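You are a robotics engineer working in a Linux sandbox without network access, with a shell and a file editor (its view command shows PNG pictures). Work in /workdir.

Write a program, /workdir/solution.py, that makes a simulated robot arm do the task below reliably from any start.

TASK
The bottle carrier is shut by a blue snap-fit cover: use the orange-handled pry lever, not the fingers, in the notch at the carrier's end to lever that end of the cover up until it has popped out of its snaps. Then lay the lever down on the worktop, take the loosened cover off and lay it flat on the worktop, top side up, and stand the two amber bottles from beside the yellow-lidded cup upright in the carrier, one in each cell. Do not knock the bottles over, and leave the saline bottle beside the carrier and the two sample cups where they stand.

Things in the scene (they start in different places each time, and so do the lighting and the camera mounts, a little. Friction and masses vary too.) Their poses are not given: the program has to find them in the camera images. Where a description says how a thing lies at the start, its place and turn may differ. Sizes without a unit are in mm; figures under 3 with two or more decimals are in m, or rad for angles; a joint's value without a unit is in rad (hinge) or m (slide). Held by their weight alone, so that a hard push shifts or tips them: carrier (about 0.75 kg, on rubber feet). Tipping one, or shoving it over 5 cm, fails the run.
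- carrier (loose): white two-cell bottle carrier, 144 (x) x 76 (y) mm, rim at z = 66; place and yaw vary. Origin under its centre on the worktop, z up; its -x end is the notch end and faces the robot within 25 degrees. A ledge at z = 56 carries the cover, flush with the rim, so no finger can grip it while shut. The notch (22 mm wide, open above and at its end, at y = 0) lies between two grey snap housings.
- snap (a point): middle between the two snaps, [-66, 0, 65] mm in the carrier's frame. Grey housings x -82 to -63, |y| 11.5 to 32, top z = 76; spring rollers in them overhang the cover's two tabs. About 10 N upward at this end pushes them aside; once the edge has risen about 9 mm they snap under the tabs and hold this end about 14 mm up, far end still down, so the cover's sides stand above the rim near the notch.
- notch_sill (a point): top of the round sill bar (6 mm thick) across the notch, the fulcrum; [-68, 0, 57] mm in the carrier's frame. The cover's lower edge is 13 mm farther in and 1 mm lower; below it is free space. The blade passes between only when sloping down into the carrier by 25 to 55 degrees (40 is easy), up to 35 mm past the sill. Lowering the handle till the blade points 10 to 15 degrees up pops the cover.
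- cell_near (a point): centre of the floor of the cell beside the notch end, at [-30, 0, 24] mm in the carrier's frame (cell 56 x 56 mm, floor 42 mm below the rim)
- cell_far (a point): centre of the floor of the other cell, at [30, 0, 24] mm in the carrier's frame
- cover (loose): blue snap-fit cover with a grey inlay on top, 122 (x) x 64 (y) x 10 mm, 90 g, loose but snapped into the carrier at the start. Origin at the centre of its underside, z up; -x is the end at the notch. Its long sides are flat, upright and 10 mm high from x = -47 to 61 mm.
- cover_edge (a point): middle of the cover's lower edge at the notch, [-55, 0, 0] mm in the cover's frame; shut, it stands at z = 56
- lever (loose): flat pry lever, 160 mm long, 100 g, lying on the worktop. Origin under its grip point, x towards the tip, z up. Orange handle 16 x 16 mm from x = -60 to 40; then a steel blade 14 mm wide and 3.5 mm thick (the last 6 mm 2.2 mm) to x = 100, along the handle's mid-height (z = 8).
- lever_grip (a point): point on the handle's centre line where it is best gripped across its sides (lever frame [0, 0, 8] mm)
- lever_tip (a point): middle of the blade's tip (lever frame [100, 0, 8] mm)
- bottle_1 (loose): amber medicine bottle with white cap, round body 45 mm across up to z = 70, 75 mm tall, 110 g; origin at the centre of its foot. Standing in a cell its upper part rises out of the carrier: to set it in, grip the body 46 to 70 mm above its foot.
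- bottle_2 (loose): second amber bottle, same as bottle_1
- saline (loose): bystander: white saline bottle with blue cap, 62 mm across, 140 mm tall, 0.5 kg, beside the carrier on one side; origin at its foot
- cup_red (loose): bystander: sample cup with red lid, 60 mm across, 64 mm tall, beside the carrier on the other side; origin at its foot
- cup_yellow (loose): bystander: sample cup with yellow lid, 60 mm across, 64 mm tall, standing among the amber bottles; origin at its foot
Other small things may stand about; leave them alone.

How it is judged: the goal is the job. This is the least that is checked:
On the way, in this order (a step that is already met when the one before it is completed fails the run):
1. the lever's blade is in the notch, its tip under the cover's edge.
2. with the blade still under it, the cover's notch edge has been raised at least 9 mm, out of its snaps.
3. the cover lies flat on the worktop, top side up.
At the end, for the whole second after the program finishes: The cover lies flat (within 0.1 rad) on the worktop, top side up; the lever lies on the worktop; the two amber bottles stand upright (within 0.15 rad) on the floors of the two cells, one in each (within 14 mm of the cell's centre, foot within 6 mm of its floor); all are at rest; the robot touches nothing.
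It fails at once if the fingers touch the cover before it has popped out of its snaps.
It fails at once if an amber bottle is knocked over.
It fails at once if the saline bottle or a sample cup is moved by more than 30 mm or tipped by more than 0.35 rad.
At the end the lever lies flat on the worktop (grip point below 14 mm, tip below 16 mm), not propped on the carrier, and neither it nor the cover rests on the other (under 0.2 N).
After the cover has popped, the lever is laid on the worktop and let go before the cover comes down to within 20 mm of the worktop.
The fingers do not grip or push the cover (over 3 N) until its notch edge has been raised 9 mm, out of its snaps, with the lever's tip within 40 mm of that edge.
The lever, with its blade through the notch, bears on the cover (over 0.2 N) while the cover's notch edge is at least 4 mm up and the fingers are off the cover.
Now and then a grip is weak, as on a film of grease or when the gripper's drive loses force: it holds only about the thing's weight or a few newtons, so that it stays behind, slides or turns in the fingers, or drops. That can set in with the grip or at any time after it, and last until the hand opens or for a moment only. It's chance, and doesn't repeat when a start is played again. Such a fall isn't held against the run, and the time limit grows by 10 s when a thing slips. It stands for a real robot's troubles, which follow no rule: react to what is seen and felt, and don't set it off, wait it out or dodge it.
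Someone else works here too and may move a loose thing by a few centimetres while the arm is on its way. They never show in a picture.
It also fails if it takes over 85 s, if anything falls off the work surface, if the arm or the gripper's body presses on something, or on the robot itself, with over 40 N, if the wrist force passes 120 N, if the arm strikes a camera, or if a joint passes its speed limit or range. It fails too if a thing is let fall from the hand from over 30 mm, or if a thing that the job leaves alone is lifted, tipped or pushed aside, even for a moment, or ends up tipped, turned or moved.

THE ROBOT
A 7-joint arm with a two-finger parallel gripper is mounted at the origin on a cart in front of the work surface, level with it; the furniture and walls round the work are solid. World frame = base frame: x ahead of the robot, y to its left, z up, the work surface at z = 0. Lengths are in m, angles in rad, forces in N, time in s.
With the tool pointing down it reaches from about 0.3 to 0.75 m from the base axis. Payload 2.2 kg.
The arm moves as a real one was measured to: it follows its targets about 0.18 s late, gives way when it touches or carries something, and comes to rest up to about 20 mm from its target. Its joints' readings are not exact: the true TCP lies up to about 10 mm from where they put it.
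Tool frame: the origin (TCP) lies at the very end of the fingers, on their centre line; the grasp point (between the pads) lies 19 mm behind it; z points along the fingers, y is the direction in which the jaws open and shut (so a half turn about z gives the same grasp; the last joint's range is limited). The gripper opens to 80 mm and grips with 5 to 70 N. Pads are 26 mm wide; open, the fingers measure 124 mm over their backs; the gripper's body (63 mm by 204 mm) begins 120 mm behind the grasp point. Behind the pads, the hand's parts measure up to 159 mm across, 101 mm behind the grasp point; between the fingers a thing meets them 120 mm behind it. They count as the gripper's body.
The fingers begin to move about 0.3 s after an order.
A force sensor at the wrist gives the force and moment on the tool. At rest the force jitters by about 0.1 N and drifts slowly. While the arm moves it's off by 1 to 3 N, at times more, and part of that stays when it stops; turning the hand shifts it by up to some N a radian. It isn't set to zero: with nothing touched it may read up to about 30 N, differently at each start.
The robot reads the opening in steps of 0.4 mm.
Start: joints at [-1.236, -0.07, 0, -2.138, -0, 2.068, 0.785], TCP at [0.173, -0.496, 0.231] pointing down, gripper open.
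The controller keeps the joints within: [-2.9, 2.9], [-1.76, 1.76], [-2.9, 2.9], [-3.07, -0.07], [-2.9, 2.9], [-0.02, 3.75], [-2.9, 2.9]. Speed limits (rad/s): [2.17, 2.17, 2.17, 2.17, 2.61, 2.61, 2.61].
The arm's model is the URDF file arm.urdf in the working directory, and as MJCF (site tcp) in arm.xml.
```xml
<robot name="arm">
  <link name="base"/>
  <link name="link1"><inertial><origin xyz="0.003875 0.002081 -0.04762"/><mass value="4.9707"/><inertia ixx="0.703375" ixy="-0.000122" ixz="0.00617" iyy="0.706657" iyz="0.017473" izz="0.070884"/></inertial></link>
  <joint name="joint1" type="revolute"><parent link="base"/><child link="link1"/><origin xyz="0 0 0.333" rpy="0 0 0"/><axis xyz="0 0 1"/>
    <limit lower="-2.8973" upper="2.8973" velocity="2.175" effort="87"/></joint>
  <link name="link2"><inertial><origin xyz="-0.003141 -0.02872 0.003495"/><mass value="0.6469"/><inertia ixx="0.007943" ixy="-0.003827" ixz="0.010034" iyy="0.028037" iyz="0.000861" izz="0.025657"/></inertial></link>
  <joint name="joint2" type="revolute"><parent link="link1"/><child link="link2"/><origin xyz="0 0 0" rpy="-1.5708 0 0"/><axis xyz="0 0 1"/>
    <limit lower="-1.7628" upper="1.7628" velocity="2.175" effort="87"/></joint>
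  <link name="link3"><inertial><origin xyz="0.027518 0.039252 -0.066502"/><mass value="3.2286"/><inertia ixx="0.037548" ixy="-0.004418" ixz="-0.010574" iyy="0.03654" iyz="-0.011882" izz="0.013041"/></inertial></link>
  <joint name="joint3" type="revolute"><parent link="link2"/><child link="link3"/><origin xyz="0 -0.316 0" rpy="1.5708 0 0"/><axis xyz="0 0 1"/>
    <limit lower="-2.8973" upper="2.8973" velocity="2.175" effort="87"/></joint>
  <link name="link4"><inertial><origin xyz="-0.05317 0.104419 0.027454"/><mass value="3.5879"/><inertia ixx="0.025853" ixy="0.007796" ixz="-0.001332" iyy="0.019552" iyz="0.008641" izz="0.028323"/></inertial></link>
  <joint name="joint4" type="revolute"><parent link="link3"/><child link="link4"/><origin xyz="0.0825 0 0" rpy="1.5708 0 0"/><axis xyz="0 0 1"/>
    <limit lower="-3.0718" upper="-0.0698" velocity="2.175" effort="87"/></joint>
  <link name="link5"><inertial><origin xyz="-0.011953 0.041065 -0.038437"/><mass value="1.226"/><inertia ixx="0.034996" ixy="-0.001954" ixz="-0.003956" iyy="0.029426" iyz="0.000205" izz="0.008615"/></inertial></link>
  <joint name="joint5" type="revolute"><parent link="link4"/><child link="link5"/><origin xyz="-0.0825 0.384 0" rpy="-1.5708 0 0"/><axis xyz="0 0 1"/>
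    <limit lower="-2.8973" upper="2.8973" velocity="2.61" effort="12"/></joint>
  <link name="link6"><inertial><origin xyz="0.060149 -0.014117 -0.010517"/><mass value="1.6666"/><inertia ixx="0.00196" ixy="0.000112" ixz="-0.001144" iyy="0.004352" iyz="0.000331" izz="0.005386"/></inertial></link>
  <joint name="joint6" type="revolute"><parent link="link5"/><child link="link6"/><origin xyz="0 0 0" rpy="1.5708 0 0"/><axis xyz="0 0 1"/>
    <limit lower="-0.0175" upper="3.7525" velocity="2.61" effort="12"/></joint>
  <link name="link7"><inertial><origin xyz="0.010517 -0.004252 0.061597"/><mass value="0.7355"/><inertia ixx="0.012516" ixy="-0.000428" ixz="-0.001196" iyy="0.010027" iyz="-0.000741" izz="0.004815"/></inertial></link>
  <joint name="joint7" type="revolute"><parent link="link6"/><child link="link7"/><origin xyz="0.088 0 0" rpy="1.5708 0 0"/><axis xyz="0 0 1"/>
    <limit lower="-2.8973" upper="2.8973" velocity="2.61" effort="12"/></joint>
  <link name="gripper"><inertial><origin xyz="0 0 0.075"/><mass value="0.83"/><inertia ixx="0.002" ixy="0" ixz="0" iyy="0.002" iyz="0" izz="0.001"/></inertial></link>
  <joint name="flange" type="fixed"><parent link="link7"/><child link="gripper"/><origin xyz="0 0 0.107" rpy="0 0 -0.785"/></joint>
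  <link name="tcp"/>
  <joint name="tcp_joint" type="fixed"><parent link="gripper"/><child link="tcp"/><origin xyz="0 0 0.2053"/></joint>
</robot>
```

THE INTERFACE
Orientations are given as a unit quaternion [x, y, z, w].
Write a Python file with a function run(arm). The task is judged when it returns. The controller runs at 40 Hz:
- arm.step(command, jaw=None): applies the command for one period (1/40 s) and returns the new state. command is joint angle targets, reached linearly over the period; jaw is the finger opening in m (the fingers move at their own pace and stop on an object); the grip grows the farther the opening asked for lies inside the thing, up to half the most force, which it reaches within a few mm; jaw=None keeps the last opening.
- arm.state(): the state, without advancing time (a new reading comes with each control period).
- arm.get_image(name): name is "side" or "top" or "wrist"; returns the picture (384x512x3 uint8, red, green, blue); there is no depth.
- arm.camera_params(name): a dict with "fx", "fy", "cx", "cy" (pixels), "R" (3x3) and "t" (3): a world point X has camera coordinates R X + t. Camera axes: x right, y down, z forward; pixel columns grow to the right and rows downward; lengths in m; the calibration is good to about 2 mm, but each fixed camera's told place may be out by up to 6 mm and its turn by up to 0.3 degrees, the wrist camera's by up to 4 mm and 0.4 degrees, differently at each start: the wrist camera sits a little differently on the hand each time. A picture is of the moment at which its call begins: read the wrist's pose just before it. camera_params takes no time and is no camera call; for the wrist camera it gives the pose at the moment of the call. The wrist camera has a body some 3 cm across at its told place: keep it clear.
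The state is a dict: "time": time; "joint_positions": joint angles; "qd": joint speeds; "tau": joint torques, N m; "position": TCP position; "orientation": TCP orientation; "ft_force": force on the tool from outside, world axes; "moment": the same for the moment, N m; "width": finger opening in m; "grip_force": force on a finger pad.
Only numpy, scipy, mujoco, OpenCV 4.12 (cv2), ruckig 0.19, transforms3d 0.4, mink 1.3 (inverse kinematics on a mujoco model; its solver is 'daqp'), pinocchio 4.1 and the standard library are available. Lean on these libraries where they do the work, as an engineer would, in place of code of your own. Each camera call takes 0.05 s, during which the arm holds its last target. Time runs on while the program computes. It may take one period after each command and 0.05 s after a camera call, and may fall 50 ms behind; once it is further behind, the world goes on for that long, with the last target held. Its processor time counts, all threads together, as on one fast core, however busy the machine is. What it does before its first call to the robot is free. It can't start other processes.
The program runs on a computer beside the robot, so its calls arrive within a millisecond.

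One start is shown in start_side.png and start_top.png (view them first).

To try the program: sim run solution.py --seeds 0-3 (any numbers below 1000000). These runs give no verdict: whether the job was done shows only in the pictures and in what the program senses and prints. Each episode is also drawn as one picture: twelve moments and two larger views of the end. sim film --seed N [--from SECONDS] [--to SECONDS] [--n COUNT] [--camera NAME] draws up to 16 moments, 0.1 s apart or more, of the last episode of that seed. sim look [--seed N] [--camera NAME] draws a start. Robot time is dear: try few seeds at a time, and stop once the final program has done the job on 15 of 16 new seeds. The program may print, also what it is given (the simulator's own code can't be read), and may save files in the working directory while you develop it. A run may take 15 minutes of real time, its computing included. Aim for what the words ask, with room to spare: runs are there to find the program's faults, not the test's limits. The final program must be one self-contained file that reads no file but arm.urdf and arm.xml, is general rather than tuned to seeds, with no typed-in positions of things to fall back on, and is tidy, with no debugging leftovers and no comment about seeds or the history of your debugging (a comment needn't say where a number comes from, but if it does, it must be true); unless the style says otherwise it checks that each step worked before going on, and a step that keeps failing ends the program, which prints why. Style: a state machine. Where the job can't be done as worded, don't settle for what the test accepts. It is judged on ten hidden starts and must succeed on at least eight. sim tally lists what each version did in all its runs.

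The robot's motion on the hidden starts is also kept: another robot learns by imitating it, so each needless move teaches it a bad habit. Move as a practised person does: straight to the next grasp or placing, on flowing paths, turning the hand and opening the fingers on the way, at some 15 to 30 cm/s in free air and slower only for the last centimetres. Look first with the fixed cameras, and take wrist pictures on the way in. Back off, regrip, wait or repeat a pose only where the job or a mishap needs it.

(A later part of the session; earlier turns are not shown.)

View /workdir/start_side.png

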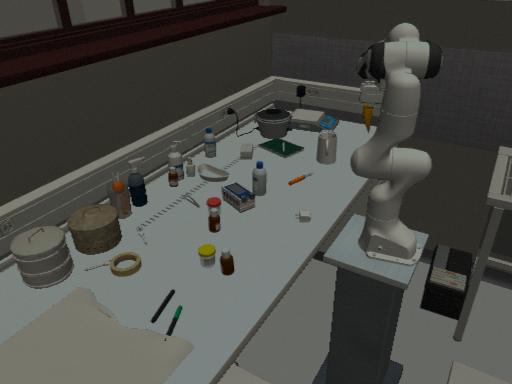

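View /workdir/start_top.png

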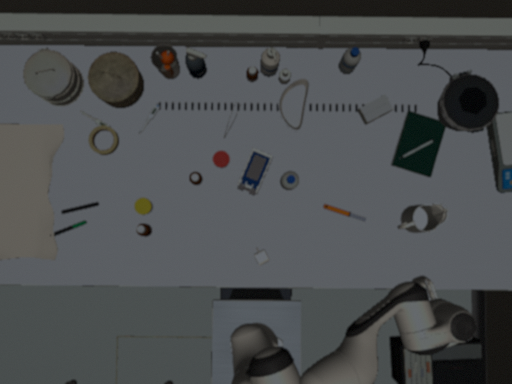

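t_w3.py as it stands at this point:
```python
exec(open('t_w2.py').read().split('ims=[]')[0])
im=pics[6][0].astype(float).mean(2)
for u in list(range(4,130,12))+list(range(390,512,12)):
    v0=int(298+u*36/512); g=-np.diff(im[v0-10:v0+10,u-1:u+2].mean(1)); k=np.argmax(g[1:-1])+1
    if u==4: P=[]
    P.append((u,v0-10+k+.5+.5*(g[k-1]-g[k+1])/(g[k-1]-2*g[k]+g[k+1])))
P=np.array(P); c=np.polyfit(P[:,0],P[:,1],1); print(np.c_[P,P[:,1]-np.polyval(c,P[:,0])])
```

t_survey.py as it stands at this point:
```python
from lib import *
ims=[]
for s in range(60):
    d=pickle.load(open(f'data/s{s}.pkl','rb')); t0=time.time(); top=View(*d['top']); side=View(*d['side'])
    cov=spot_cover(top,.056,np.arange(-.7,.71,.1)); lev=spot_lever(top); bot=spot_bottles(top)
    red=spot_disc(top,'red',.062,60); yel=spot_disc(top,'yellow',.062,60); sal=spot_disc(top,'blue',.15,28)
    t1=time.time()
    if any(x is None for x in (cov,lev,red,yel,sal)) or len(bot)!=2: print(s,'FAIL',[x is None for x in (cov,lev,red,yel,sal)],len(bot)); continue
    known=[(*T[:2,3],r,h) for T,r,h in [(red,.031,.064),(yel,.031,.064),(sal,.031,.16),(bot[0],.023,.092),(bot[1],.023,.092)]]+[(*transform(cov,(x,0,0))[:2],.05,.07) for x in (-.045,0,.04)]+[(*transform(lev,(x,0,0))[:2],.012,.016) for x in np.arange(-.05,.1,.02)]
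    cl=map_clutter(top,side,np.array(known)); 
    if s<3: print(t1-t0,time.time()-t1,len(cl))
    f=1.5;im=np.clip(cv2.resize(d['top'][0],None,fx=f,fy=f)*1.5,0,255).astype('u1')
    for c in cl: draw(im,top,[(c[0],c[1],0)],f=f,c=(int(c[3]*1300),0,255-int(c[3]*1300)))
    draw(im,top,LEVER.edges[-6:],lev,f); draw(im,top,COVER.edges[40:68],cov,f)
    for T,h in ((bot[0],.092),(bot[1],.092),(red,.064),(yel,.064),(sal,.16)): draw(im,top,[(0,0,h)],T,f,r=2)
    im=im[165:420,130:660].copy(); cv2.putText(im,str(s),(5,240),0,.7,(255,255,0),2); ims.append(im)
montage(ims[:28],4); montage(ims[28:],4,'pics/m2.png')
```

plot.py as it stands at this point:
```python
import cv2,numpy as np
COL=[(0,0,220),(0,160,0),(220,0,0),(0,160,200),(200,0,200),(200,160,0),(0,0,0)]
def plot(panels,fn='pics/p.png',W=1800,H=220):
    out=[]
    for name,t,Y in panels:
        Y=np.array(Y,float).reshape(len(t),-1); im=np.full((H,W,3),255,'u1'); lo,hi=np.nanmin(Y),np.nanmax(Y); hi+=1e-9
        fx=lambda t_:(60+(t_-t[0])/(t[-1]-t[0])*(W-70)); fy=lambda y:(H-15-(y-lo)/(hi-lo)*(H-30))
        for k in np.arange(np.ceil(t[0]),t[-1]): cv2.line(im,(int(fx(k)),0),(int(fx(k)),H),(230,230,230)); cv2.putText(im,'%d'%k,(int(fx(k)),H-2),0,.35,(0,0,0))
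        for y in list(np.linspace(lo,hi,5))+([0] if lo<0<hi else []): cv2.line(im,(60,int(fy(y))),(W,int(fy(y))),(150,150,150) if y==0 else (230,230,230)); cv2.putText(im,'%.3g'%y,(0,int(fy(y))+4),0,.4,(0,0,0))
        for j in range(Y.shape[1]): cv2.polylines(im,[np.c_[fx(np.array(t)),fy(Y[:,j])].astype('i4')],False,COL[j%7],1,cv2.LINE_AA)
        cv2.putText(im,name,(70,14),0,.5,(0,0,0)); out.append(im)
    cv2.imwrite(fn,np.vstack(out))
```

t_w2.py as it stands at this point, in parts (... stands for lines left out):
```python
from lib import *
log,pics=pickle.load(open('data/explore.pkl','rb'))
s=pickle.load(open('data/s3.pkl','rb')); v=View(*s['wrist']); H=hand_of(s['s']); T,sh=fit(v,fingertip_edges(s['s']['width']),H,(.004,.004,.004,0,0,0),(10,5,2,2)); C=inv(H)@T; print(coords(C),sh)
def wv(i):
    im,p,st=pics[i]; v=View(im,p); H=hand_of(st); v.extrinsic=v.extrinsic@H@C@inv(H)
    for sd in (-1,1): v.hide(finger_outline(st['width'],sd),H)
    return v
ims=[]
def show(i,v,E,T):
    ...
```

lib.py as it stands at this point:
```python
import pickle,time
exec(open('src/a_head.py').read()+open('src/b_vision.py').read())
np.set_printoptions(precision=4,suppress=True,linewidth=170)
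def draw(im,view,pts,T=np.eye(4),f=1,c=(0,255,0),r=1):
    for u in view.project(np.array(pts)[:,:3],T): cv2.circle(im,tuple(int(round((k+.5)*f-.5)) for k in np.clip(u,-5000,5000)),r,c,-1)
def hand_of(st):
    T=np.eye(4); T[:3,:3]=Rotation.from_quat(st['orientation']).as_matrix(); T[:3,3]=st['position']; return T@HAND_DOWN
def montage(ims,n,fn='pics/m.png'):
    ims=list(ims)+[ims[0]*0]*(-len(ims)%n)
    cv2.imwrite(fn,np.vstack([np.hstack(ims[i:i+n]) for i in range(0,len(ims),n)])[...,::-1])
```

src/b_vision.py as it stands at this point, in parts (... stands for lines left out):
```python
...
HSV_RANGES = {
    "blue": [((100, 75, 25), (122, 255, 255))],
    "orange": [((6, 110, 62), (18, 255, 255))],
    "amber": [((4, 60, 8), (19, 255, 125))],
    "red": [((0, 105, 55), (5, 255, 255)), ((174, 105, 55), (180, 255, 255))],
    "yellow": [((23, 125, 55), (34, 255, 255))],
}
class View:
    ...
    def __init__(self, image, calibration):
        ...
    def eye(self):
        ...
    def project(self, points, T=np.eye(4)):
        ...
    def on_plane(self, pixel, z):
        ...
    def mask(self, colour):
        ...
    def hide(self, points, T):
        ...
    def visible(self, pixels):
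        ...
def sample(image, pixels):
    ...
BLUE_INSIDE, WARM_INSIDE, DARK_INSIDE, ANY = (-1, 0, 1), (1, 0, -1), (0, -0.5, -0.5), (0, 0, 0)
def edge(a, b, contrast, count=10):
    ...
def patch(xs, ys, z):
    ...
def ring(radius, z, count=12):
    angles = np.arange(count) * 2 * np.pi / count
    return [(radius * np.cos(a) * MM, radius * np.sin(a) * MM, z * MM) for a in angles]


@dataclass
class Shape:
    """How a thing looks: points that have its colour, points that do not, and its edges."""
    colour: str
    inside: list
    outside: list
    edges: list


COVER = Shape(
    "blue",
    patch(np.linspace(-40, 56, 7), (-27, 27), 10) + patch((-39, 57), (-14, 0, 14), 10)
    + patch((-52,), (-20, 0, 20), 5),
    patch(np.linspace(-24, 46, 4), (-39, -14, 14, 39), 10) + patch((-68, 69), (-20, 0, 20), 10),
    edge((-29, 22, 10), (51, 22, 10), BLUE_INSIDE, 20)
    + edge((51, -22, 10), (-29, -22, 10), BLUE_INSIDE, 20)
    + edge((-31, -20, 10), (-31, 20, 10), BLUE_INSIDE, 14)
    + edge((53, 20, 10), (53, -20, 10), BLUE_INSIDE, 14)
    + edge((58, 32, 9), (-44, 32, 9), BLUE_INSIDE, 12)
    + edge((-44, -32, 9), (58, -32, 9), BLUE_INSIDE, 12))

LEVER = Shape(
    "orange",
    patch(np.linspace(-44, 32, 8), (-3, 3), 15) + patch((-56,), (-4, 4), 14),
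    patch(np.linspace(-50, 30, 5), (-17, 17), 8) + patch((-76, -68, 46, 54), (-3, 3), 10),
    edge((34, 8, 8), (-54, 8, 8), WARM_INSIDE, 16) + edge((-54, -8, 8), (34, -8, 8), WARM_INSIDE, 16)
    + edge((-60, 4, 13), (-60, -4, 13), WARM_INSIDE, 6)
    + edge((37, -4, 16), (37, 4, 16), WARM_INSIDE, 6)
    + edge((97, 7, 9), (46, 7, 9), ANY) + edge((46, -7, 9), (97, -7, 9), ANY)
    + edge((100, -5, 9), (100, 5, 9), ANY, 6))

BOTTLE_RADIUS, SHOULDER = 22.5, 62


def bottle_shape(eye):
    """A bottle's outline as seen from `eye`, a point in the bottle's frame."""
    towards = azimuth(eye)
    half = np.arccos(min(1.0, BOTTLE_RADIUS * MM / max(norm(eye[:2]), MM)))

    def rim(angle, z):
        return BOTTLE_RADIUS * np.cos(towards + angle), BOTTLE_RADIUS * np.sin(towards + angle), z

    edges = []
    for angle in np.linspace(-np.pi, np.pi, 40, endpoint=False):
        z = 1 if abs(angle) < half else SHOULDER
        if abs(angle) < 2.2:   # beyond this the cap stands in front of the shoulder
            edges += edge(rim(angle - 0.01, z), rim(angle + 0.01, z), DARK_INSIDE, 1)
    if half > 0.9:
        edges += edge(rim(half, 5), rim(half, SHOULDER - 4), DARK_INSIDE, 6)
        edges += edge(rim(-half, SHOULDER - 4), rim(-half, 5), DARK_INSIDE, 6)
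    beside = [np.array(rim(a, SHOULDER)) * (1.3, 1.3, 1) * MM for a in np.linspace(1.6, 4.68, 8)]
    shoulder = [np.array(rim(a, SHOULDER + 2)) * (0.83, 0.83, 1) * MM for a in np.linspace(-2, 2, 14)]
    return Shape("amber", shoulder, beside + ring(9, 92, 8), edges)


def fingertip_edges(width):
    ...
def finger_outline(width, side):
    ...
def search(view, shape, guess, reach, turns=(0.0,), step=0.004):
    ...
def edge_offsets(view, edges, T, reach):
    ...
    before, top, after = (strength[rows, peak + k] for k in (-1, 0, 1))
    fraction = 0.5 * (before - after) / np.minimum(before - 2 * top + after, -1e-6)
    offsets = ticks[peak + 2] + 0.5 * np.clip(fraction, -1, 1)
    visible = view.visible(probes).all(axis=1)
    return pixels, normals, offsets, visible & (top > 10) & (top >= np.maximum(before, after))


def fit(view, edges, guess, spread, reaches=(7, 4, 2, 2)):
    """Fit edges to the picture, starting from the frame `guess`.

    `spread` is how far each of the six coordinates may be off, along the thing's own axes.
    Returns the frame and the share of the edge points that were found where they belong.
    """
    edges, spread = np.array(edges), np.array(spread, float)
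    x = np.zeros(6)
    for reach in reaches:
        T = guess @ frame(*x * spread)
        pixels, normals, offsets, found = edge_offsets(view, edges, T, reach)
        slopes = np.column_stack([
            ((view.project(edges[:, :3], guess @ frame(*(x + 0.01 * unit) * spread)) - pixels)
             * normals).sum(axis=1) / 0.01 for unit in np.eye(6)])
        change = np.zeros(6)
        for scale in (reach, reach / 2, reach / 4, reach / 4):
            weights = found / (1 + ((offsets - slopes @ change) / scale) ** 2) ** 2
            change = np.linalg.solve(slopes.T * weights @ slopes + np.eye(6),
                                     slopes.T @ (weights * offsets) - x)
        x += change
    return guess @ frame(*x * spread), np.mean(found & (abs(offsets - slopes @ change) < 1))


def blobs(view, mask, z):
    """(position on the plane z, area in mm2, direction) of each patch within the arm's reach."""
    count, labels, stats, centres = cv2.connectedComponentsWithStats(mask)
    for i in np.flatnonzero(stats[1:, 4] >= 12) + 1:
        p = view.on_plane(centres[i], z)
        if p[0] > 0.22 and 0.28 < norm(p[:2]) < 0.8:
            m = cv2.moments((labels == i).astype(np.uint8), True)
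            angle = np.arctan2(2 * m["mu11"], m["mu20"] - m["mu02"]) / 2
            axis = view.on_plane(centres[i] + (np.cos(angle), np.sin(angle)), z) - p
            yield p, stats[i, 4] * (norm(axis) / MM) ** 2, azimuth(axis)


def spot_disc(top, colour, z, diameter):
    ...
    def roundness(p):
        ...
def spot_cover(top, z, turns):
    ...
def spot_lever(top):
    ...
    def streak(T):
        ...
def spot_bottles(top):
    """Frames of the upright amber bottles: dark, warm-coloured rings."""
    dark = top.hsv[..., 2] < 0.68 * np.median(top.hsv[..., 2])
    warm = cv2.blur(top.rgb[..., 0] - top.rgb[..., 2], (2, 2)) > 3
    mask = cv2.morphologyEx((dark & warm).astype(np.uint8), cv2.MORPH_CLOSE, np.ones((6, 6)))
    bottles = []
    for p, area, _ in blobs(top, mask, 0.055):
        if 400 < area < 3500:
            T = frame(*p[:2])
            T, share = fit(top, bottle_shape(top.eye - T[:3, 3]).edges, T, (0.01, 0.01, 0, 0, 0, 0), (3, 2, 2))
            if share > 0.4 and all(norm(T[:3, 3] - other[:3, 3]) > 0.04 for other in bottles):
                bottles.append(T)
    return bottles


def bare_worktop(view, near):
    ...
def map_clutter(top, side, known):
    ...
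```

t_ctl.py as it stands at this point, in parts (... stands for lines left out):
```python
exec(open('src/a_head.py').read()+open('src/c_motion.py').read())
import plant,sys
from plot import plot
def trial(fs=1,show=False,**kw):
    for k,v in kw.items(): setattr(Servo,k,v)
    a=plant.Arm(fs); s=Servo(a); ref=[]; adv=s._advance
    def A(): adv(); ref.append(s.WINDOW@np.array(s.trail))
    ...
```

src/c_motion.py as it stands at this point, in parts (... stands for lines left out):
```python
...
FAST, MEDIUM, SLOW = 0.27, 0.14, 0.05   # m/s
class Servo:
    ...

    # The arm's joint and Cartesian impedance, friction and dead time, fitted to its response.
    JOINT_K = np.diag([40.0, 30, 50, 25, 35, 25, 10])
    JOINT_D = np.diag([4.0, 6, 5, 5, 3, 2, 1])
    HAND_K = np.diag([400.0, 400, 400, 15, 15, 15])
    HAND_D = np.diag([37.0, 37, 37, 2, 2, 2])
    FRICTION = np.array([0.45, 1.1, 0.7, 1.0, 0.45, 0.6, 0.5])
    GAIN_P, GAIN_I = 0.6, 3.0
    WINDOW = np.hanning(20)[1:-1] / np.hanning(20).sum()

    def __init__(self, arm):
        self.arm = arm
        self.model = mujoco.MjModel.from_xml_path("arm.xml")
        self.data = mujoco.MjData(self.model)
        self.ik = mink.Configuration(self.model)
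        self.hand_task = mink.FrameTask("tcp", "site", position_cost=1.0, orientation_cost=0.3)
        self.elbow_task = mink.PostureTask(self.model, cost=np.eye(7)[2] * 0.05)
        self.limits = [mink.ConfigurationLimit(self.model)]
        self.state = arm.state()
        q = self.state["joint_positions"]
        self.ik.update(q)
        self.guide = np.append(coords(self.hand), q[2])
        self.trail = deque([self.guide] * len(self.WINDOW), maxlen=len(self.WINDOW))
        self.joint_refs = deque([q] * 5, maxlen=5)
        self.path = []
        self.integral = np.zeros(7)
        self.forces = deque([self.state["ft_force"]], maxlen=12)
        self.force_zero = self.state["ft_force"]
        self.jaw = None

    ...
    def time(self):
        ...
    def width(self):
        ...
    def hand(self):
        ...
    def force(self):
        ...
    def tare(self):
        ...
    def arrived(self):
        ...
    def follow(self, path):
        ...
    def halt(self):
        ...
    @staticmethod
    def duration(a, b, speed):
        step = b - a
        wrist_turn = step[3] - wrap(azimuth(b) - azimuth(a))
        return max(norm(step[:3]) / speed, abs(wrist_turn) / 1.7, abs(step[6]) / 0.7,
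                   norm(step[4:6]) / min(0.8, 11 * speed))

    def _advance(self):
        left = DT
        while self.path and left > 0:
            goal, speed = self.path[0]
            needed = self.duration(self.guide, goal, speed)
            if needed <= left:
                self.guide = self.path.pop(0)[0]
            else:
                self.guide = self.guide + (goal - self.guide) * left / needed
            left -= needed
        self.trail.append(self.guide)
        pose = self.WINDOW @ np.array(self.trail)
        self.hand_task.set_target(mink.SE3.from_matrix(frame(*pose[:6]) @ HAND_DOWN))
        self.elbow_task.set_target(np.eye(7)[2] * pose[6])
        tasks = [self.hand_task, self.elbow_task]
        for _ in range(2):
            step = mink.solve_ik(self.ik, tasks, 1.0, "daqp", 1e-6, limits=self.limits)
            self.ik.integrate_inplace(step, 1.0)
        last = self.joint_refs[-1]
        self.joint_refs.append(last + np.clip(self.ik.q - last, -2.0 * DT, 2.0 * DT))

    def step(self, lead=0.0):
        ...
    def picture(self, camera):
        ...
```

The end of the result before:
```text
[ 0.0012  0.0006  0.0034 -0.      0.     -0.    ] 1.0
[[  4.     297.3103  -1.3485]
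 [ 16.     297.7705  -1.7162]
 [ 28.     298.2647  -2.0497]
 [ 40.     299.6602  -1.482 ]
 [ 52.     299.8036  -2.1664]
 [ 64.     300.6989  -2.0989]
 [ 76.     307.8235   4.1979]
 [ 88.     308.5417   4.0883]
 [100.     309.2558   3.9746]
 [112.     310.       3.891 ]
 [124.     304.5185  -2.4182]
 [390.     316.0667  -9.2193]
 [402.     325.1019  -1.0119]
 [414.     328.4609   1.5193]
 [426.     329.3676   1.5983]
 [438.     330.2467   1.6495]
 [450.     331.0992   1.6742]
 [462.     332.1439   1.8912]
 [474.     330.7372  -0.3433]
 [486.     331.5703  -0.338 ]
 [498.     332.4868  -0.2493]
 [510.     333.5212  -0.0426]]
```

```bash
cd /workdir; cat > t_w3.py <<'E'
exec(open('t_w2.py').read().split('ims=[]')[0])
im=pics[6][0]; 
M=np.array([[1,0,0],[-.0665,1,-285]]); a=cv2.warpAffine(im,M,(512,40),flags=cv2.INTER_CUBIC)
s=pickle.load(open('data/s3.pkl','rb')); b=s['top'][0][5:65]; c=s['top'][0][270:310]
montage([np.clip(cv2.resize(x,(1536,400),interpolation=cv2.INTER_CUBIC)*1.5,0,255).astype('u1') for x in (a,b,c)],1)
E
python t_w3.py
```

View /workdir/pics/m.png

```text
[ 0.0012  0.0006  0.0034 -0.      0.     -0.    ] 1.0
```

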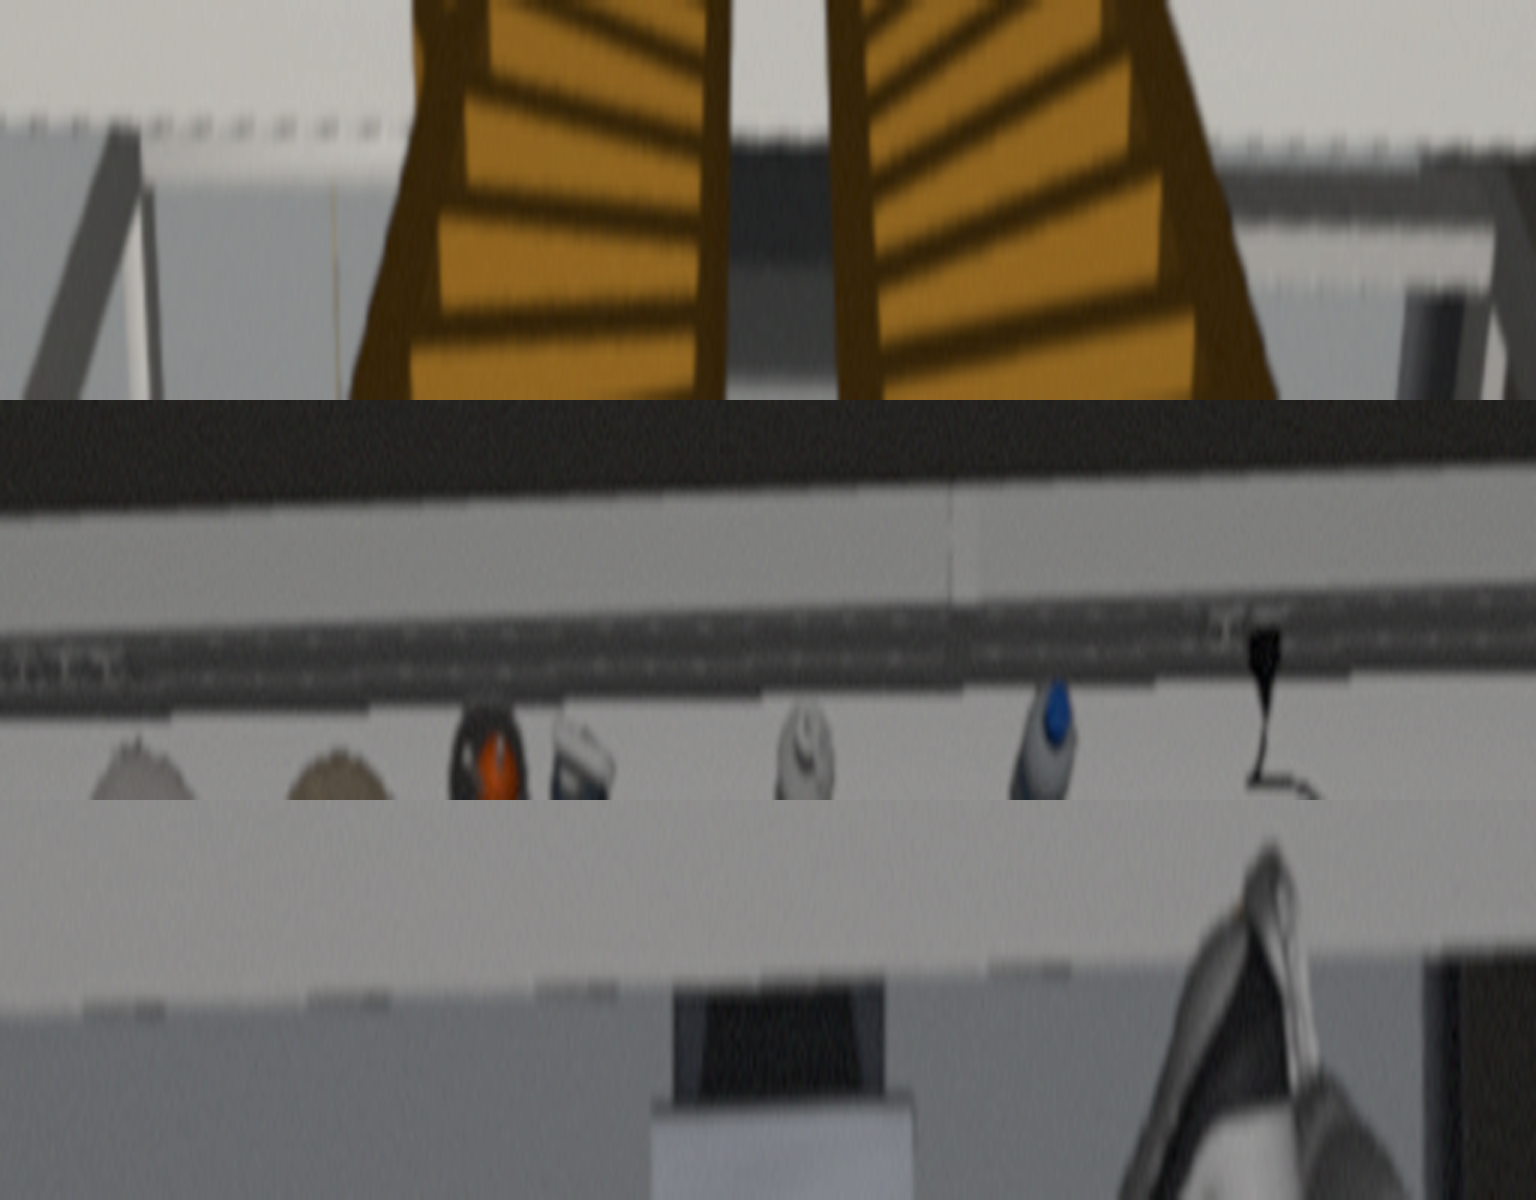

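```bash
cd /workdir; python - <<'E'
s=open('src/b_vision.py').read()
s=s.replace("BOTTLE_RADIUS, SHOULDER = 22.5, 62","BOTTLE_RADIUS, SHOULDER = 22.5, 53")
s=s.replace("rim(a, SHOULDER + 2)","rim(a, SHOULDER + 5)").replace("ring(9, 92, 8)","ring(9, 88, 8)")
s=s.replace("(-29, 22, 10), (51, 22, 10)","(-29, 21.9, 10), (51, 21.9, 10)").replace("(51, -22, 10), (-29, -22, 10)","(51, -21.9, 10), (-29, -21.9, 10)")
s=s.replace("(58, 32, 9), (-44, 32, 9)","(58, 31.6, 9), (-44, 31.6, 9)").replace("(-44, -32, 9), (58, -32, 9)","(-44, -31.6, 9), (58, -31.6, 9)")
s=s.replace("edge((34, 8, 8), (-54, 8, 8), WARM_INSIDE, 16) + edge((-54, -8, 8), (34, -8, 8), WARM_INSIDE, 16)","edge((34, 7.7, 8), (-54, 7.7, 8), WARM_INSIDE, 16)\n    + edge((-54, -7.7, 8), (34, -7.7, 8), WARM_INSIDE, 16)")
s=s.replace("(37, -4, 16), (37, 4, 16)","(36.6, -4, 16), (36.6, 4, 16)").replace("edge((97, 7, 9), (46, 7, 9), ANY) + edge((46, -7, 9), (97, -7, 9), ANY)","edge((97, 7.2, 9), (46, 7.2, 9), ANY) + edge((46, -7.2, 9), (97, -7.2, 9), ANY)")
s=s.replace('''def fit(view, edges, guess, spread, reaches=(7, 4, 2, 2)):''','''def fit(view, edges, guess, spread, reaches=(7, 4, 2, 2), pivot=(0, 0, 0)):''')
s=s.replace('''along the thing's own axes.
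''','''along the thing's own axes
    and turning about its point `pivot`.
''')
s=s.replace('''    x = np.zeros(6)
    for reach''','''    edges[:, :3] -= pivot
    guess = guess @ frame(*pivot)
    x = np.zeros(6)
    for reach''')
s=s.replace('''    return guess @ frame(*x * spread), np.mean(found & (abs(offsets - slopes @ change) < 1))''','''    share = np.mean(found & (abs(offsets - slopes @ change) < 1))
    return guess @ frame(*x * spread) @ inv(frame(*pivot)), share''')
s=s.replace('''            T = frame(*p[:2])
            T, share = fit(top, bottle_shape(top.eye - T[:3, 3]).edges, T, (0.01, 0.01, 0, 0, 0, 0), (3, 2, 2))
            if share > 0.4 and''','''            T, share = fit_bottle(top, frame(*p[:2]), 0, (3, 2, 2))
            if share > 0.7 and''')
s=s.replace('''def blobs(''','''def fit_bottle(view, guess, height_spread, reaches=(7, 4, 2, 2)):
    """Frame of a standing bottle. Its glass leans a little, so the middle of its body is used."""
    middle = (0, 0, 0.03)
    T, share = fit(view, bottle_shape(view.eye - guess[:3, 3]).edges, guess,
                   (0.02, 0.02, height_spread, 0, 0.05, 0.05), reaches, middle)
    return frame(*transform(T, middle) - middle), share


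def blobs(''')
open('src/b_vision.py','w').write(s)
s=open('src/c_motion.py').read()
s=s.replace("GAIN_P, GAIN_I = 0.6, 3.0","GAIN_P, GAIN_I = 0.6, 3.5")
s=s.replace('''        self.elbow_task = mink.PostureTask(self.model, cost=np.eye(7)[2] * 0.05)
        self.limits = [mink.ConfigurationLimit(self.model)]
''','''        self.elbow_task = mink.PostureTask(self.model, cost=np.eye(7)[2] * 0.01, gain=0.15)
        self.calm_task = mink.DampingTask(self.model, cost=0.004)
        self.limits = [mink.ConfigurationLimit(self.model, min_distance_from_limits=0.05)]
''')
a=s.index("        self.hand_task.set_target"); b=s.index("        last = self.joint_refs[-1]")
s=s[:a].replace("        pose = self.WINDOW @ np.array(self.trail)\n","")+"        self._solve(self.ik, self.WINDOW @ np.array(self.trail), 2)\n"+s[b:]
s=s.replace('''    def _advance(self):''','''    def _solve(self, configuration, pose, iterations):
        self.hand_task.set_target(mink.SE3.from_matrix(frame(*pose[:6]) @ HAND_DOWN))
        self.elbow_task.set_target(np.eye(7)[2] * pose[6])
        tasks = [self.hand_task, self.elbow_task, self.calm_task]
        for _ in range(iterations):
            step = mink.solve_ik(configuration, tasks, 1.0, "daqp", limits=self.limits)
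            configuration.integrate_inplace(step, 1.0)

    def reachable(self, T):
        """The hand pose for frame T, with the elbow swung out if the last joint needs it."""
        pose = np.append(coords(T), 0.0)
        last_joint = wrap(np.pi / 4 + azimuth(pose) - pose[3])
        pose[3] = np.pi / 4 + azimuth(pose) - last_joint
        excess = abs(last_joint) - 2.75
        if excess > 0:
            pose[6] = -np.sign(last_joint) * min(1.1, excess / np.interp(norm(pose[:2]), (0.45, 0.55), (0.35, 0.5)))
        return pose

    def _advance(self):''')
open('src/c_motion.py','w').write(s)
E
python t_survey.py
cat > src/d_plan.py <<'E'
# ---------------------------------------------------------------- keeping clear

def cylinders(rows):
    """Upright cylinders (x, y, radius, top) in a thing's frame, from mm."""
    return np.array(rows, float) * MM


@dataclass(eq=False)
class Thing:
    name: str
    frame: np.ndarray
    body: np.ndarray        # cylinders that enclose it
    width: float = 0.0      # between the fingers

    def obstacle(self):
        tops = transform(self.frame, self.body[:, [0, 1, 3]])
        return np.column_stack([tops[:, :2], self.body[:, 2], tops[:, 2]])

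    def underside(self):
        return np.array([(x + dx, y + dy, 0) for x, y, radius, _ in self.body
                         for dx, dy, _ in ring(radius / MM, 0, 6)])


CARRIER_BODY = cylinders([(x, y, 24, 76 if x < -50 else 66) for x in (-62, -24, 14, 52) for y in (-18, 18)])
COVER_BODY = cylinders([(x, y, 21, 10) for x in (-45, -15, 15, 45) for y in (-16, 16)])
LEVER_BODY = cylinders([(x, 0, 11, 16) for x in np.linspace(-52, 92, 9)])
BOTTLE_BODY = cylinders([(0, 0, 23, 72), (0, 0, 15, 92)])
SALINE_BODY = cylinders([(0, 0, 32, 135), (0, 0, 16, 160)])
CUP_BODY = cylinders([(0, 0, 31, 64)])


def hand_points(width):
    """Points on the outside of the fingers, the gripper's body and the camera."""
    y = width / MM / 2
    half = [(x, y + out, z) for x in (-13, 13) for out, z in ((1, 0), (11, 22), (19, 45), (24, 75))]
    half += [(x, out, z) for x in (-32, 32) for out, z in ((20, 120), (50, 120), (80, 120), (102, 139))]
    half += [(0, 80, 120), (0, 102, 139), (65, 15, 168), (95, 15, 168)]
    return np.vstack([half, np.array(half) * (1, -1, 1)]) * MM


def near(obstacles, points, margin):
    low, high = points.min(axis=0) - margin, points.max(axis=0) + margin
    centre, radius = obstacles[:, :2], obstacles[:, 2:3]
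    return obstacles[((centre + radius > low[:2]) & (centre - radius < high[:2])).all(axis=1)]


def side_gaps(points, obstacles):
    return np.hypot(points[:, :1] - obstacles[:, 0], points[:, 1:2] - obstacles[:, 1]) - obstacles[:, 2]


def clearance(points, obstacles, enough=0.04):
    """Distance between the points and the obstacles, up to `enough`."""
    obstacles = near(obstacles, points, enough)
    return np.maximum(side_gaps(points, obstacles), points[:, 2:] - obstacles[:, 3]).min(initial=enough)


def route(start, goal, points, obstacles, margin=0.022):
    """Shortest of a few arcs over or round the obstacles, for `points` that move with the hand."""
    s = np.linspace(0, 1, 13)
    line = start + s[:, None] * (goal - start)
    offsets = np.array([transform(frame(0, 0, 0, *pose[3:6]), points) for pose in line])
    lowest = line[:, 2].min() + offsets[..., 2].min()
    obstacles = obstacles[obstacles[:, 3] + margin > lowest]
    sideways = np.array([start[1] - goal[1], goal[0] - start[0]])
    options = []
    for bend in (0, 0.15, -0.15, 0.3, -0.3):
        poses = line.copy()
        poses[:, :2] += bend * np.sin(np.pi * s)[:, None] * sideways
        reach = np.linalg.norm(poses[:, :2], axis=1)
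        if bend and not 0.33 < reach[1:-1].min() <= reach[1:-1].max() < 0.72:
            continue
        for pose, offset in zip(poses, offsets):
            placed = offset + pose[:3]
            close = near(obstacles, placed, margin)
            below = np.where(side_gaps(placed, close) < margin, close[:, 3] + margin - offset[:, 2:], 0)
            pose[2] = below.max(initial=pose[2])
        z = poses[:, 2].copy()
        for i in range(len(s)):     # stretch the height profile taut
            for j in range(i + 2, len(s)):
                poses[i:j, 2] = np.maximum(poses[i:j, 2], np.interp(s[i:j], s[[i, j]], z[[i, j]]))
        poses = np.vstack([start, poses, goal])
        options.append((np.linalg.norm(np.diff(poses[:, :3], axis=0), axis=1).sum(), poses[1:]))
        if options[0][0] < 1.1 * norm(goal[:3] - start[:3]) + 0.01:
            break
    return min(options, key=lambda option: option[0])[1]


def free_spot(thing, held, obstacles, hand, onward):
    """A clear place to lay a held thing, on the way from the hand pose to the point `onward`."""
    cell, corner = 0.005, np.array([0.15, -0.7])
    free = np.ones((140, 280), np.uint8)
    for x, y, radius, _ in obstacles:
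        row, column = np.round((np.array([x, y]) - corner) / cell).astype(int)
        cv2.circle(free, (column, row), round(radius / cell), 0, -1)
    room = cv2.distanceTransform(free, cv2.DIST_L2, 3) * cell
    grid = np.array([(x, y) for x in np.arange(0.33, 0.68, 0.015) for y in np.arange(-0.45, 0.45, 0.015)
                     if 0.37 < np.hypot(x, y) < 0.68])
    options = []
    for turn in (0, 0.3, -0.3, 0.6, -0.6, 1.0, -1.0):
        yaw = hand[3] + coords(held)[3] + turn
        footprint = transform(frame(yaw=yaw), thing.underside())[:, :2] + grid[:, None]
        gap = sample(room, ((footprint - corner) / cell)[..., ::-1]).min(axis=1)
        cost = (np.linalg.norm(grid - hand[:2], axis=1) + np.linalg.norm(grid - onward[:2], axis=1)
                + 0.15 * abs(turn) + 6 * np.maximum(0, 0.04 - gap))
        options += [(cost[i], *grid[i], yaw) for i in np.flatnonzero(gap > 0.02)]
    for _, x, y, yaw in sorted(options):
        spot = frame(x, y, 0, yaw)
        if clearance(transform(spot @ inv(held), hand_points(thing.width + 0.02)), obstacles) > 0.025:
            return spot
    return None


E
cat > src/e_job.py <<'E'
# ---------------------------------------------------------------- the job

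COVER_SEAT = frame(z=0.056)             # the shut cover in the carrier's frame
COVER_HINGE = (0.061, 0, 0)             # the cover's far edge, about which it rises
SILL_AXIS = frame(-0.068, 0, 0.054)
CELLS = (frame(0.03, 0, 0.024), frame(-0.03, 0, 0.024))
ENTRY_SLOPE, BLADE_DEPTH = np.radians(42), 0.026
MAX_TRIES = 4


class Mishap(Exception):
    """A step did not work; `then` is the state that deals with it."""

    def __init__(self, why, then=None):
        super().__init__(why)
        self.then = then


def raised(pose, height):
    return pose + np.eye(7)[2] * height


def level(T):
    return frame(*coords(T)[:4])


class Job:
    """The state machine. Each state is a method that returns the next state."""

    def __init__(self, arm):
        self.servo = Servo(arm)
        self.mount = np.eye(4)      # where the wrist camera sees the hand, in the hand's frame
        self.holding, self.held = None, None    # the thing in the hand, and its frame there
        self.seen_at = -np.inf
        self.edge_rise = 0.0
        self.seated = {}

    def run(self):
        state, failures = self.survey, {}
        while state:
            try:
                log('state', state.__name__, self.servo.time)
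                state = state()
            except Mishap as mishap:
                name = state.__name__
                failures[name] = failures.get(name, 0) + 1
                print(f"{self.servo.time:.1f} s, {name}: {mishap}")
                if failures[name] >= MAX_TRIES:
                    print(f"Giving up: {name} failed {MAX_TRIES} times.")
                    return
                state = mishap.then or state
        print(f"Done after {self.servo.time:.1f} s.")

    # ------------------------------------------------------------ seeing

    def fixed_view(self, camera):
        return View(*self.servo.picture(camera)[:2])

    def wrist_view(self):
        image, calibration, hand = self.servo.picture("wrist")
        view = View(image, calibration)
        view.extrinsic = view.extrinsic @ hand @ self.mount @ inv(hand)
        view.hand = hand
        for side in (-1, 1):
            view.hide(finger_outline(self.servo.width, side), hand)
        return view

    def calibrate_wrist_camera(self):
        image, calibration, hand = self.servo.picture("wrist")
        seen, share = fit(View(image, calibration), fingertip_edges(self.servo.width), hand,
                          (0.004, 0.004, 0.004, 0, 0, 0), (10, 5, 2, 2))
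        if share < 0.7:
            raise Mishap("the wrist camera does not show the fingertips")
        self.mount = inv(hand) @ seen

    def see_lever(self, view):
        T, score = search(view, LEVER, level(self.lever.frame), 0.056, np.arange(-3, 4) * 0.12)
        T, share = fit(view, LEVER.edges, T, (0.02, 0.02, 0.006, 0.3, 0, 0))
        log('lever', score, share, coords(T))
        if score > 0.55 and share > 0.5:
            self.lever.frame = T
            return True

    def see_shut_cover(self, view):
        T, score = search(view, COVER, self.carrier.frame @ COVER_SEAT, 0.048, np.arange(-2, 3) * 0.12)
        T, share = fit(view, COVER.edges, T, (0.02, 0.02, 0.003, 0.3, 0, 0))
        log('cover', score, share, coords(T))
        if score > 0.35 and share > 0.33:
            self.cover.frame, self.carrier.frame = T, T @ inv(COVER_SEAT)
            return True

    def see_cover_rise(self, view):
        T, share = fit(view, COVER.edges, self.cover.frame, (0.003, 0.005, 0, 0.02, 0.1, 0),
                       (9, 5, 2, 2), COVER_HINGE)
        log('rise', share, coords(T), -T[2, 0] * 116)
        if share > 0.25:
            hinge = frame(*COVER_HINGE)
            self.cover.frame, self.edge_rise = T, -T[2, 0] * 0.116
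            self.carrier.frame = level(T @ hinge) @ inv(COVER_SEAT @ hinge)
            return True

    def see_loose_cover(self, view):
        T, score = search(view, COVER, self.cover.frame, 0.048, np.arange(-2, 3) * 0.12)
        T, share = fit(view, COVER.edges, T, (0.02, 0.02, 0.004, 0.3, 0.005, 0))
        log('loose', score, share, coords(T))
        if score > 0.45 and share > 0.5:
            hinge = frame(*COVER_HINGE)
            self.cover.frame = T
            self.carrier.frame = level(T @ hinge) @ inv(COVER_SEAT @ hinge)
            return True

    def see_bottle(self, view, bottle):
        T, score = search(view, bottle_shape(view.eye - bottle.frame[:3, 3]), bottle.frame, 0.048)
        T, share = fit_bottle(view, T, 0.003)
        log('bottle', score, share, coords(T))
        others = [b for b in self.bottles if b is not bottle]
        if score > 0.55 and share > 0.6 and all(norm(T[:2, 3] - b.frame[:2, 3]) > 0.03 for b in others):
            bottle.frame = T
            return True

    def see_held(self, view):
        if self.holding is self.lever:
            T, share = fit(view, LEVER.edges, view.hand @ self.held, (0.004, 0.002, 0.001, 0.02, 0.01, 0))
            log('held', share, coords(inv(view.hand) @ T))
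            if share > 0.3:
                self.held = inv(view.hand) @ T
            view.hide(patch((-60, 102), (-10, 10), 10), view.hand @ self.held)

    # ------------------------------------------------------------ moving

    def obstacles(self, *ignored):
        things = [t for t in self.things if t is not self.holding and t not in ignored]
        return np.vstack([self.clutter] + [t.obstacle() for t in things])

    def moving_points(self):
        points = hand_points(max(self.servo.width, self.servo.jaw or 0))
        if self.holding:
            points = np.vstack([points, transform(self.held, self.holding.underside())])
        return points

    def pose_for(self, T):
        """The hand pose that puts the held thing's frame at T."""
        return self.servo.reachable(T @ inv(self.held))

    def travel(self, ending, leaving=(), look=None, guard=None, routed=True, on_arrival=None):
        """Move along `leaving`, over a clear route, then along the waypoints of ending().

        Wrist pictures go to look() on the way, and the waypoints follow what it finds.
        The move stops early when guard() returns true, which is then the result.
        """
        servo = self.servo

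        def plan(first, last):
            start = first[-1][0] if first else servo.guide
            way = route(start, last[0][0], self.moving_points(), self.obstacles()) if routed else []
            servo.follow([*first, *((pose, FAST) for pose in way[:-1]), *last])

        last = ending()
        plan(leaving, last)
        planned, next_picture = last[0][0], servo.time + 0.3
        while not servo.arrived:
            if servo.path and servo.time >= next_picture and (look or self.holding):
                view = self.wrist_view()
                next_picture = servo.time + 0.2
                self.see_held(view)
                if look and look(view):
                    self.seen_at = servo.time
                before, last = last, ending()
                if routed and norm(last[0][0][:3] - planned[:3]) > 0.02:
                    planned = last[0][0]
                    plan([], last)
                else:
                    on_route = servo.path[:-len(last)]
                    shift = (last[0][0] - before[0][0]) / (len(on_route) + 1)
                    servo.follow([(pose + shift * (i + 1), speed) for i, (pose, speed) in enumerate(on_route)]
                                 + last[-max(1, len(servo.path)):])
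            else:
                servo.step()
            if on_arrival and not servo.path:
                on_arrival()
            if self.holding and servo.width < self.holding.width - 0.005:
                servo.halt()
                raise Mishap(f"the {self.holding.name} slipped out", self.abort)
            if guard and guard():
                servo.halt()
                return True
            if norm(servo.force) > 25:
                servo.halt()
                raise Mishap("the hand ran into something", self.abort)
        return False

    def wait(self, condition, timeout):
        end = self.servo.time + timeout
        while not condition() and self.servo.time < end:
            self.servo.step()
        return condition()

    def lift_off(self, height):
        return [(raised(self.servo.guide, height), MEDIUM)]

    def pick(self, thing, grasp, opening, hover, look, leaving):
        """Come down on the hand frame grasp() and close the fingers on the thing."""
        servo = self.servo

        def ending():
            pose = servo.reachable(grasp())
            return [(raised(pose, hover), FAST), (raised(pose, 0.014), MEDIUM), (pose, SLOW)]

        def close():
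            if servo.time - self.seen_at > 1.0:
                raise Mishap(f"the {thing.name} is not where it was", self.abort)
            servo.jaw = 0.0

        servo.jaw = opening
        servo.tare()
        self.travel(ending, leaving, look, on_arrival=close)
        self.wait(lambda: servo.state["grip_force"] > 20, 1.0)
        log('grip', servo.width, servo.state['grip_force'], coords(inv(servo.hand) @ thing.frame))
        if abs(servo.width - thing.width) > 0.004:
            raise Mishap(f"the fingers missed the {thing.name}", self.abort)
        self.holding, self.held = thing, inv(servo.hand) @ thing.frame
        self.held[1, 3] = 0.0

    def set_down(self, target, hover, leaving, opening, look=None):
        """Lower the held thing to the frame target() until it is felt to stand, and let go."""
        servo = self.servo

        def ending():
            pose = self.pose_for(target())
            return [(raised(pose, hover), FAST), (raised(pose, 0.014), MEDIUM), (raised(pose, -0.012), SLOW * 0.8)]

        def height():
            return (servo.hand @ self.held)[2, 3] - target()[2, 3]

        def landed():
            if len(servo.path) > 2 or height() > hover - 0.01:
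                servo.tare()
            return servo.force[2] > (2.5 if height() < 0.012 else 6)

        felt = self.travel(ending, leaving, look, landed)
        log('landed', felt, height(), servo.force)
        thing = self.holding
        thing.frame = level(servo.hand @ self.held)
        servo.jaw = opening
        self.holding = None
        self.wait(lambda: servo.width > thing.width + 0.003, 1.0)

    def blade_pose(self, slope, depth, gap=0.0):
        """Hand pose with the blade's tip `depth` past the sill and its underside `gap` off it."""
        lever = frame(pitch=slope) @ frame(depth - 0.1, 0, gap - 3.25 * MM)
        return self.pose_for(self.carrier.frame @ SILL_AXIS @ lever)

    # ------------------------------------------------------------ states

    def abort(self):
        self.wait(lambda: False, 0.5)
        self.wrist_view()
        self.fixed_view('top')
        self.fixed_view('side')

    def survey(self):
        """Find everything with the fixed cameras."""
        top, side = self.fixed_view("top"), self.fixed_view("side")
        self.calibrate_wrist_camera()
        found = {"lever": spot_lever(top), "cover": spot_cover(top, 0.056, np.arange(-7, 8) * 0.1),
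                 "saline bottle": spot_disc(top, "blue", 0.15, 28),
                 "red cup": spot_disc(top, "red", 0.062, 60), "yellow cup": spot_disc(top, "yellow", 0.062, 60)}
        bottles = spot_bottles(top)
        missing = [name for name, T in found.items() if T is None] + ["amber bottles"] * (len(bottles) < 2)
        if missing:
            raise Mishap("cannot find the " + ", ".join(missing))
        bottles.sort(key=lambda T: norm(T[:2, 3] - found["yellow cup"][:2, 3]))
        self.lever = Thing("lever", found["lever"], LEVER_BODY, 0.016)
        self.cover = Thing("cover", found["cover"], COVER_BODY, 0.064)
        self.carrier = Thing("carrier", found["cover"] @ inv(COVER_SEAT), CARRIER_BODY)
        self.bottles = [Thing("bottle", T, BOTTLE_BODY, 0.045) for T in bottles[:2]]
        self.things = [self.lever, self.cover, self.carrier, *self.bottles,
                       Thing("saline bottle", found["saline bottle"], SALINE_BODY),
                       *(Thing(cup, found[cup], CUP_BODY) for cup in ("red cup", "yellow cup"))]
        self.clutter = map_clutter(top, side, np.vstack([thing.obstacle() for thing in self.things]))
        return self.take_lever

    def take_lever(self):
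        self.pick(self.lever, lambda: self.lever.frame @ frame(z=0.0025), 0.042, 0.05, self.see_lever, [])
        return self.insert_blade

    def insert_blade(self):
        servo = self.servo

        def ending():
            return [(self.blade_pose(ENTRY_SLOPE, depth * MM, gap * MM), speed) for depth, gap, speed in
                    ((-14, 42, FAST), (-3, 14, MEDIUM * 0.6), (1, 0.5, SLOW * 0.7), (BLADE_DEPTH / MM, 0.5, SLOW))]

        def jammed():
            if len(servo.path) > 3:
                servo.tare()
            return norm(servo.force) > 8

        if self.travel(ending, self.lift_off(0.03), self.see_shut_cover, jammed):
            raise Mishap("the blade is blocked", self.abort)
        return self.pry

    def pry(self):
        def ending():
            return [(self.blade_pose(slope, BLADE_DEPTH), SLOW if slope > 0 else SLOW * 0.6)
                    for slope in np.linspace(ENTRY_SLOPE, np.radians(-14), 15)[1:]]

        self.travel(ending, look=self.see_cover_rise, routed=False)
        self.see_cover_rise(self.wrist_view())
        if self.edge_rise < 0.009:
            raise Mishap("the cover has not popped", self.abort)
        return self.lay_lever

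    def lay_lever(self):
        leaving = [(self.blade_pose(np.radians(-7), 0.008, 0.001), MEDIUM * 0.6),
                   (self.blade_pose(0, -0.015, 0.006), MEDIUM), (self.blade_pose(0, -0.035, 0.028), MEDIUM)]
        spot = free_spot(self.lever, self.held, self.obstacles(), leaving[-1][0], self.carrier.frame[:3, 3])
        self.set_down(lambda: spot, 0.035, leaving, 0.04)
        return self.take_cover

    def take_cover(self):
        self.pick(self.cover, lambda: self.carrier.frame @ frame(-0.022, 0, 0.0685), 0.08, 0.04,
                  self.see_loose_cover, self.lift_off(0.025))
        return self.lay_cover

    def lay_cover(self):
        leaving = self.lift_off(0.03)
        onward = min((b.frame[:3, 3] for b in self.bottles), key=lambda p: norm(p - self.carrier.frame[:3, 3]))
        spot = free_spot(self.cover, self.held, self.obstacles(), leaving[-1][0], onward)
        self.set_down(lambda: spot, 0.035, leaving, 0.08)
        return self.take_bottle

    def take_bottle(self):
        opening, height = 0.07, 0.051
        carrier_yaw = coords(self.carrier.frame)[3]

        def merit(option):
            bottle, yaw = option
            grasp = frame(*bottle.frame[:3, 3], yaw) @ frame(z=height)
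            gap = clearance(transform(grasp, hand_points(opening)), self.obstacles(bottle), 0.025)
            return gap - 0.004 * abs(yaw - carrier_yaw) - 0.01 * norm(grasp[:2, 3] - self.servo.guide[:2])

        waiting = [b for b in self.bottles if b not in self.seated]
        bottle, yaw = max(((b, carrier_yaw + turn) for b in waiting for turn in np.arange(-7, 11) * 0.2), key=merit)
        log('choice', yaw, merit((bottle, yaw)))
        self.pick(bottle, lambda: frame(*bottle.frame[:3, 3], yaw) @ frame(z=height), opening, 0.065,
                  lambda view: self.see_bottle(view, bottle), self.lift_off(0.05 if self.seated else 0.025))
        self.held = frame(*self.held[:3, 3])
        return self.seat_bottle

    def seat_bottle(self):
        bottle, cell = self.holding, CELLS[len(self.seated)]
        self.set_down(lambda: self.carrier.frame @ cell, 0.075, self.lift_off(0.03), 0.066)
        self.seated[bottle] = cell
        return self.take_bottle if len(self.seated) < 2 else self.finish

    def finish(self):
        self.travel(lambda: self.lift_off(0.08), routed=False)
        self.wrist_view()
        return None


def run(arm):
    Job(arm).run()
E
cat > src/z_dev.py <<'E'


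import pickle as _pk, traceback as _tb
_L=[]; _S=[]; _P=[]; _A=[None]
def log(*a): _L.append((_A[0].t,)+a)
class _Rec:
    def __init__(s,arm): s.a=arm; s.t=0
    def state(s): st=s.a.state(); s.t=st['time']; return st
    def step(s,c,jaw=None):
        st=s.a.step(c,jaw); s.t=st['time']; sv=_J[0].servo; _S.append((np.array(c),jaw,st,sv.WINDOW@np.array(sv.trail))); return st
    def camera_params(s,n): return s.a.camera_params(n)
    def get_image(s,n):
        st=s.a.state(); p=s.a.camera_params(n); im=s.a.get_image(n); _P.append((n,im,p,st)); return im
_J=[None]
def run(arm):
    _A[0]=_Rec(arm); key='%.4f'%arm.state()['ft_force'][0]; _J[0]=Job(_A[0])
    try: _J[0].run()
    except Exception: print(_tb.format_exc())
    _pk.dump((_L,_S,_P,_J[0].mount),open('data/run_%s.pkl'%key,'wb')); print('KEY',key)
E
cat > go.sh <<'E'
#!/bin/bash
cat src/[a-e]_*.py src/z_dev.py > dev.py
sim run dev.py --seeds $1 > run.log; grep -v KEY run.log
python - <<'P'
import re,os
for s,f in re.findall(r'seed (\d+):.*?KEY (\S+)',open('run.log').read(),re.S): os.rename(f'data/run_{f}.pkl',f'data/r{s}.pkl')
P
E
chmod +x go.sh
cat > show.py <<'E'
from lib import *
from plot import plot
import sys
L,S,P,mount=pickle.load(open(f'data/r{sys.argv[1]}.pkl','rb'))
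t0,t1=(float(sys.argv[2]),float(sys.argv[3])) if len(sys.argv)>3 else (0,999)
for l in L:
    if t0<=l[0]<=t1: print(*['%.3f'%x if isinstance(x,float) else x for x in l])
S=[s for s in S if t0<=s[2]['time']<=t1]
t=np.array([s[2]['time'] for s in S]); g=lambda k:np.array([s[2][k] for s in S]); ref=np.array([s[3] for s in S])
e=(np.array([np.interp(t-3.5*DT,t,ref[:,j]) for j in range(3)]).T-g('position'))*1e3
print('late steps',[(round(float(a),2),round(float(b),3)) for a,b in zip(t,np.diff(t)) if b>.08])
plot([('err mm',t,e),('speed',t,np.linalg.norm(np.gradient(g('position'),t,axis=0),axis=1)),('z',t,g('position')[:,2]),('qd',t,g('qd')),('F',t,g('ft_force')-g('ft_force')[0]),('w,grip',t,np.c_[g('width')*1e3,g('grip_force')])],H=190)
W=[p for p in P if t0<=p[3]['time']<=t1]; W=W[::max(1,int(np.ceil(len(W)/20)))]; ims=[]
for n,im,p,st in W:
    im=np.clip(im*1.3,0,255).astype('u1'); cv2.putText(im,'%.2f'%st['time'],(5,20),0,.7,(255,255,0),2); ims.append(cv2.resize(im,None,fx=.78,fy=.78,interpolation=cv2.INTER_AREA))
if ims: montage(ims,5)
E
./go.sh 3; python show.py 3
```

```text
0.028687477111816406 0.0405423641204834 1739
1 FAIL [False, False, False, False, False] 1
0.02364182472229004 0.0368647575378418 1643
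3 FAIL [False, False, False, False, False] 1
5 FAIL [False, False, False, False, False] 1
15 FAIL [False, False, False, False, False] 1
18 FAIL [False, False, False, False, False] 0
23 FAIL [False, False, False, False, False] 1
29 FAIL [False, False, False, False, False] 1
41 FAIL [False, False, False, False, False] 1
44 FAIL [False, False, False, False, False] 1
45 FAIL [False, False, False, False, False] 1
48 FAIL [False, False, False, False, False] 1
50 FAIL [False, False, False, False, False] 1
55 FAIL [False, False, False, False, False] 1
57 FAIL [False, False, False, False, False] 0
seed 3: ran (2.2 s)
  peaks (forces smoothed over 0.04 s; joint_speed as a share of its limit): {'wrist_N': 0.13, 'joint_speed': 0.01}
  printed:
    0.2 s, survey: cannot find the amber bottles
    0.5 s, survey: cannot find the amber bottles
    0.7 s, survey: cannot find the amber bottles
    0.9 s, survey: cannot find the amber bottles
    Giving up: survey failed 4 times.
seed 3 drawn, picture: /workdir/pics/film_64_3.png
1 run
0.000 state survey 0.000
0.225 state survey 0.225
0.450 state survey 0.450
0.675 state survey 0.675
late steps []
```

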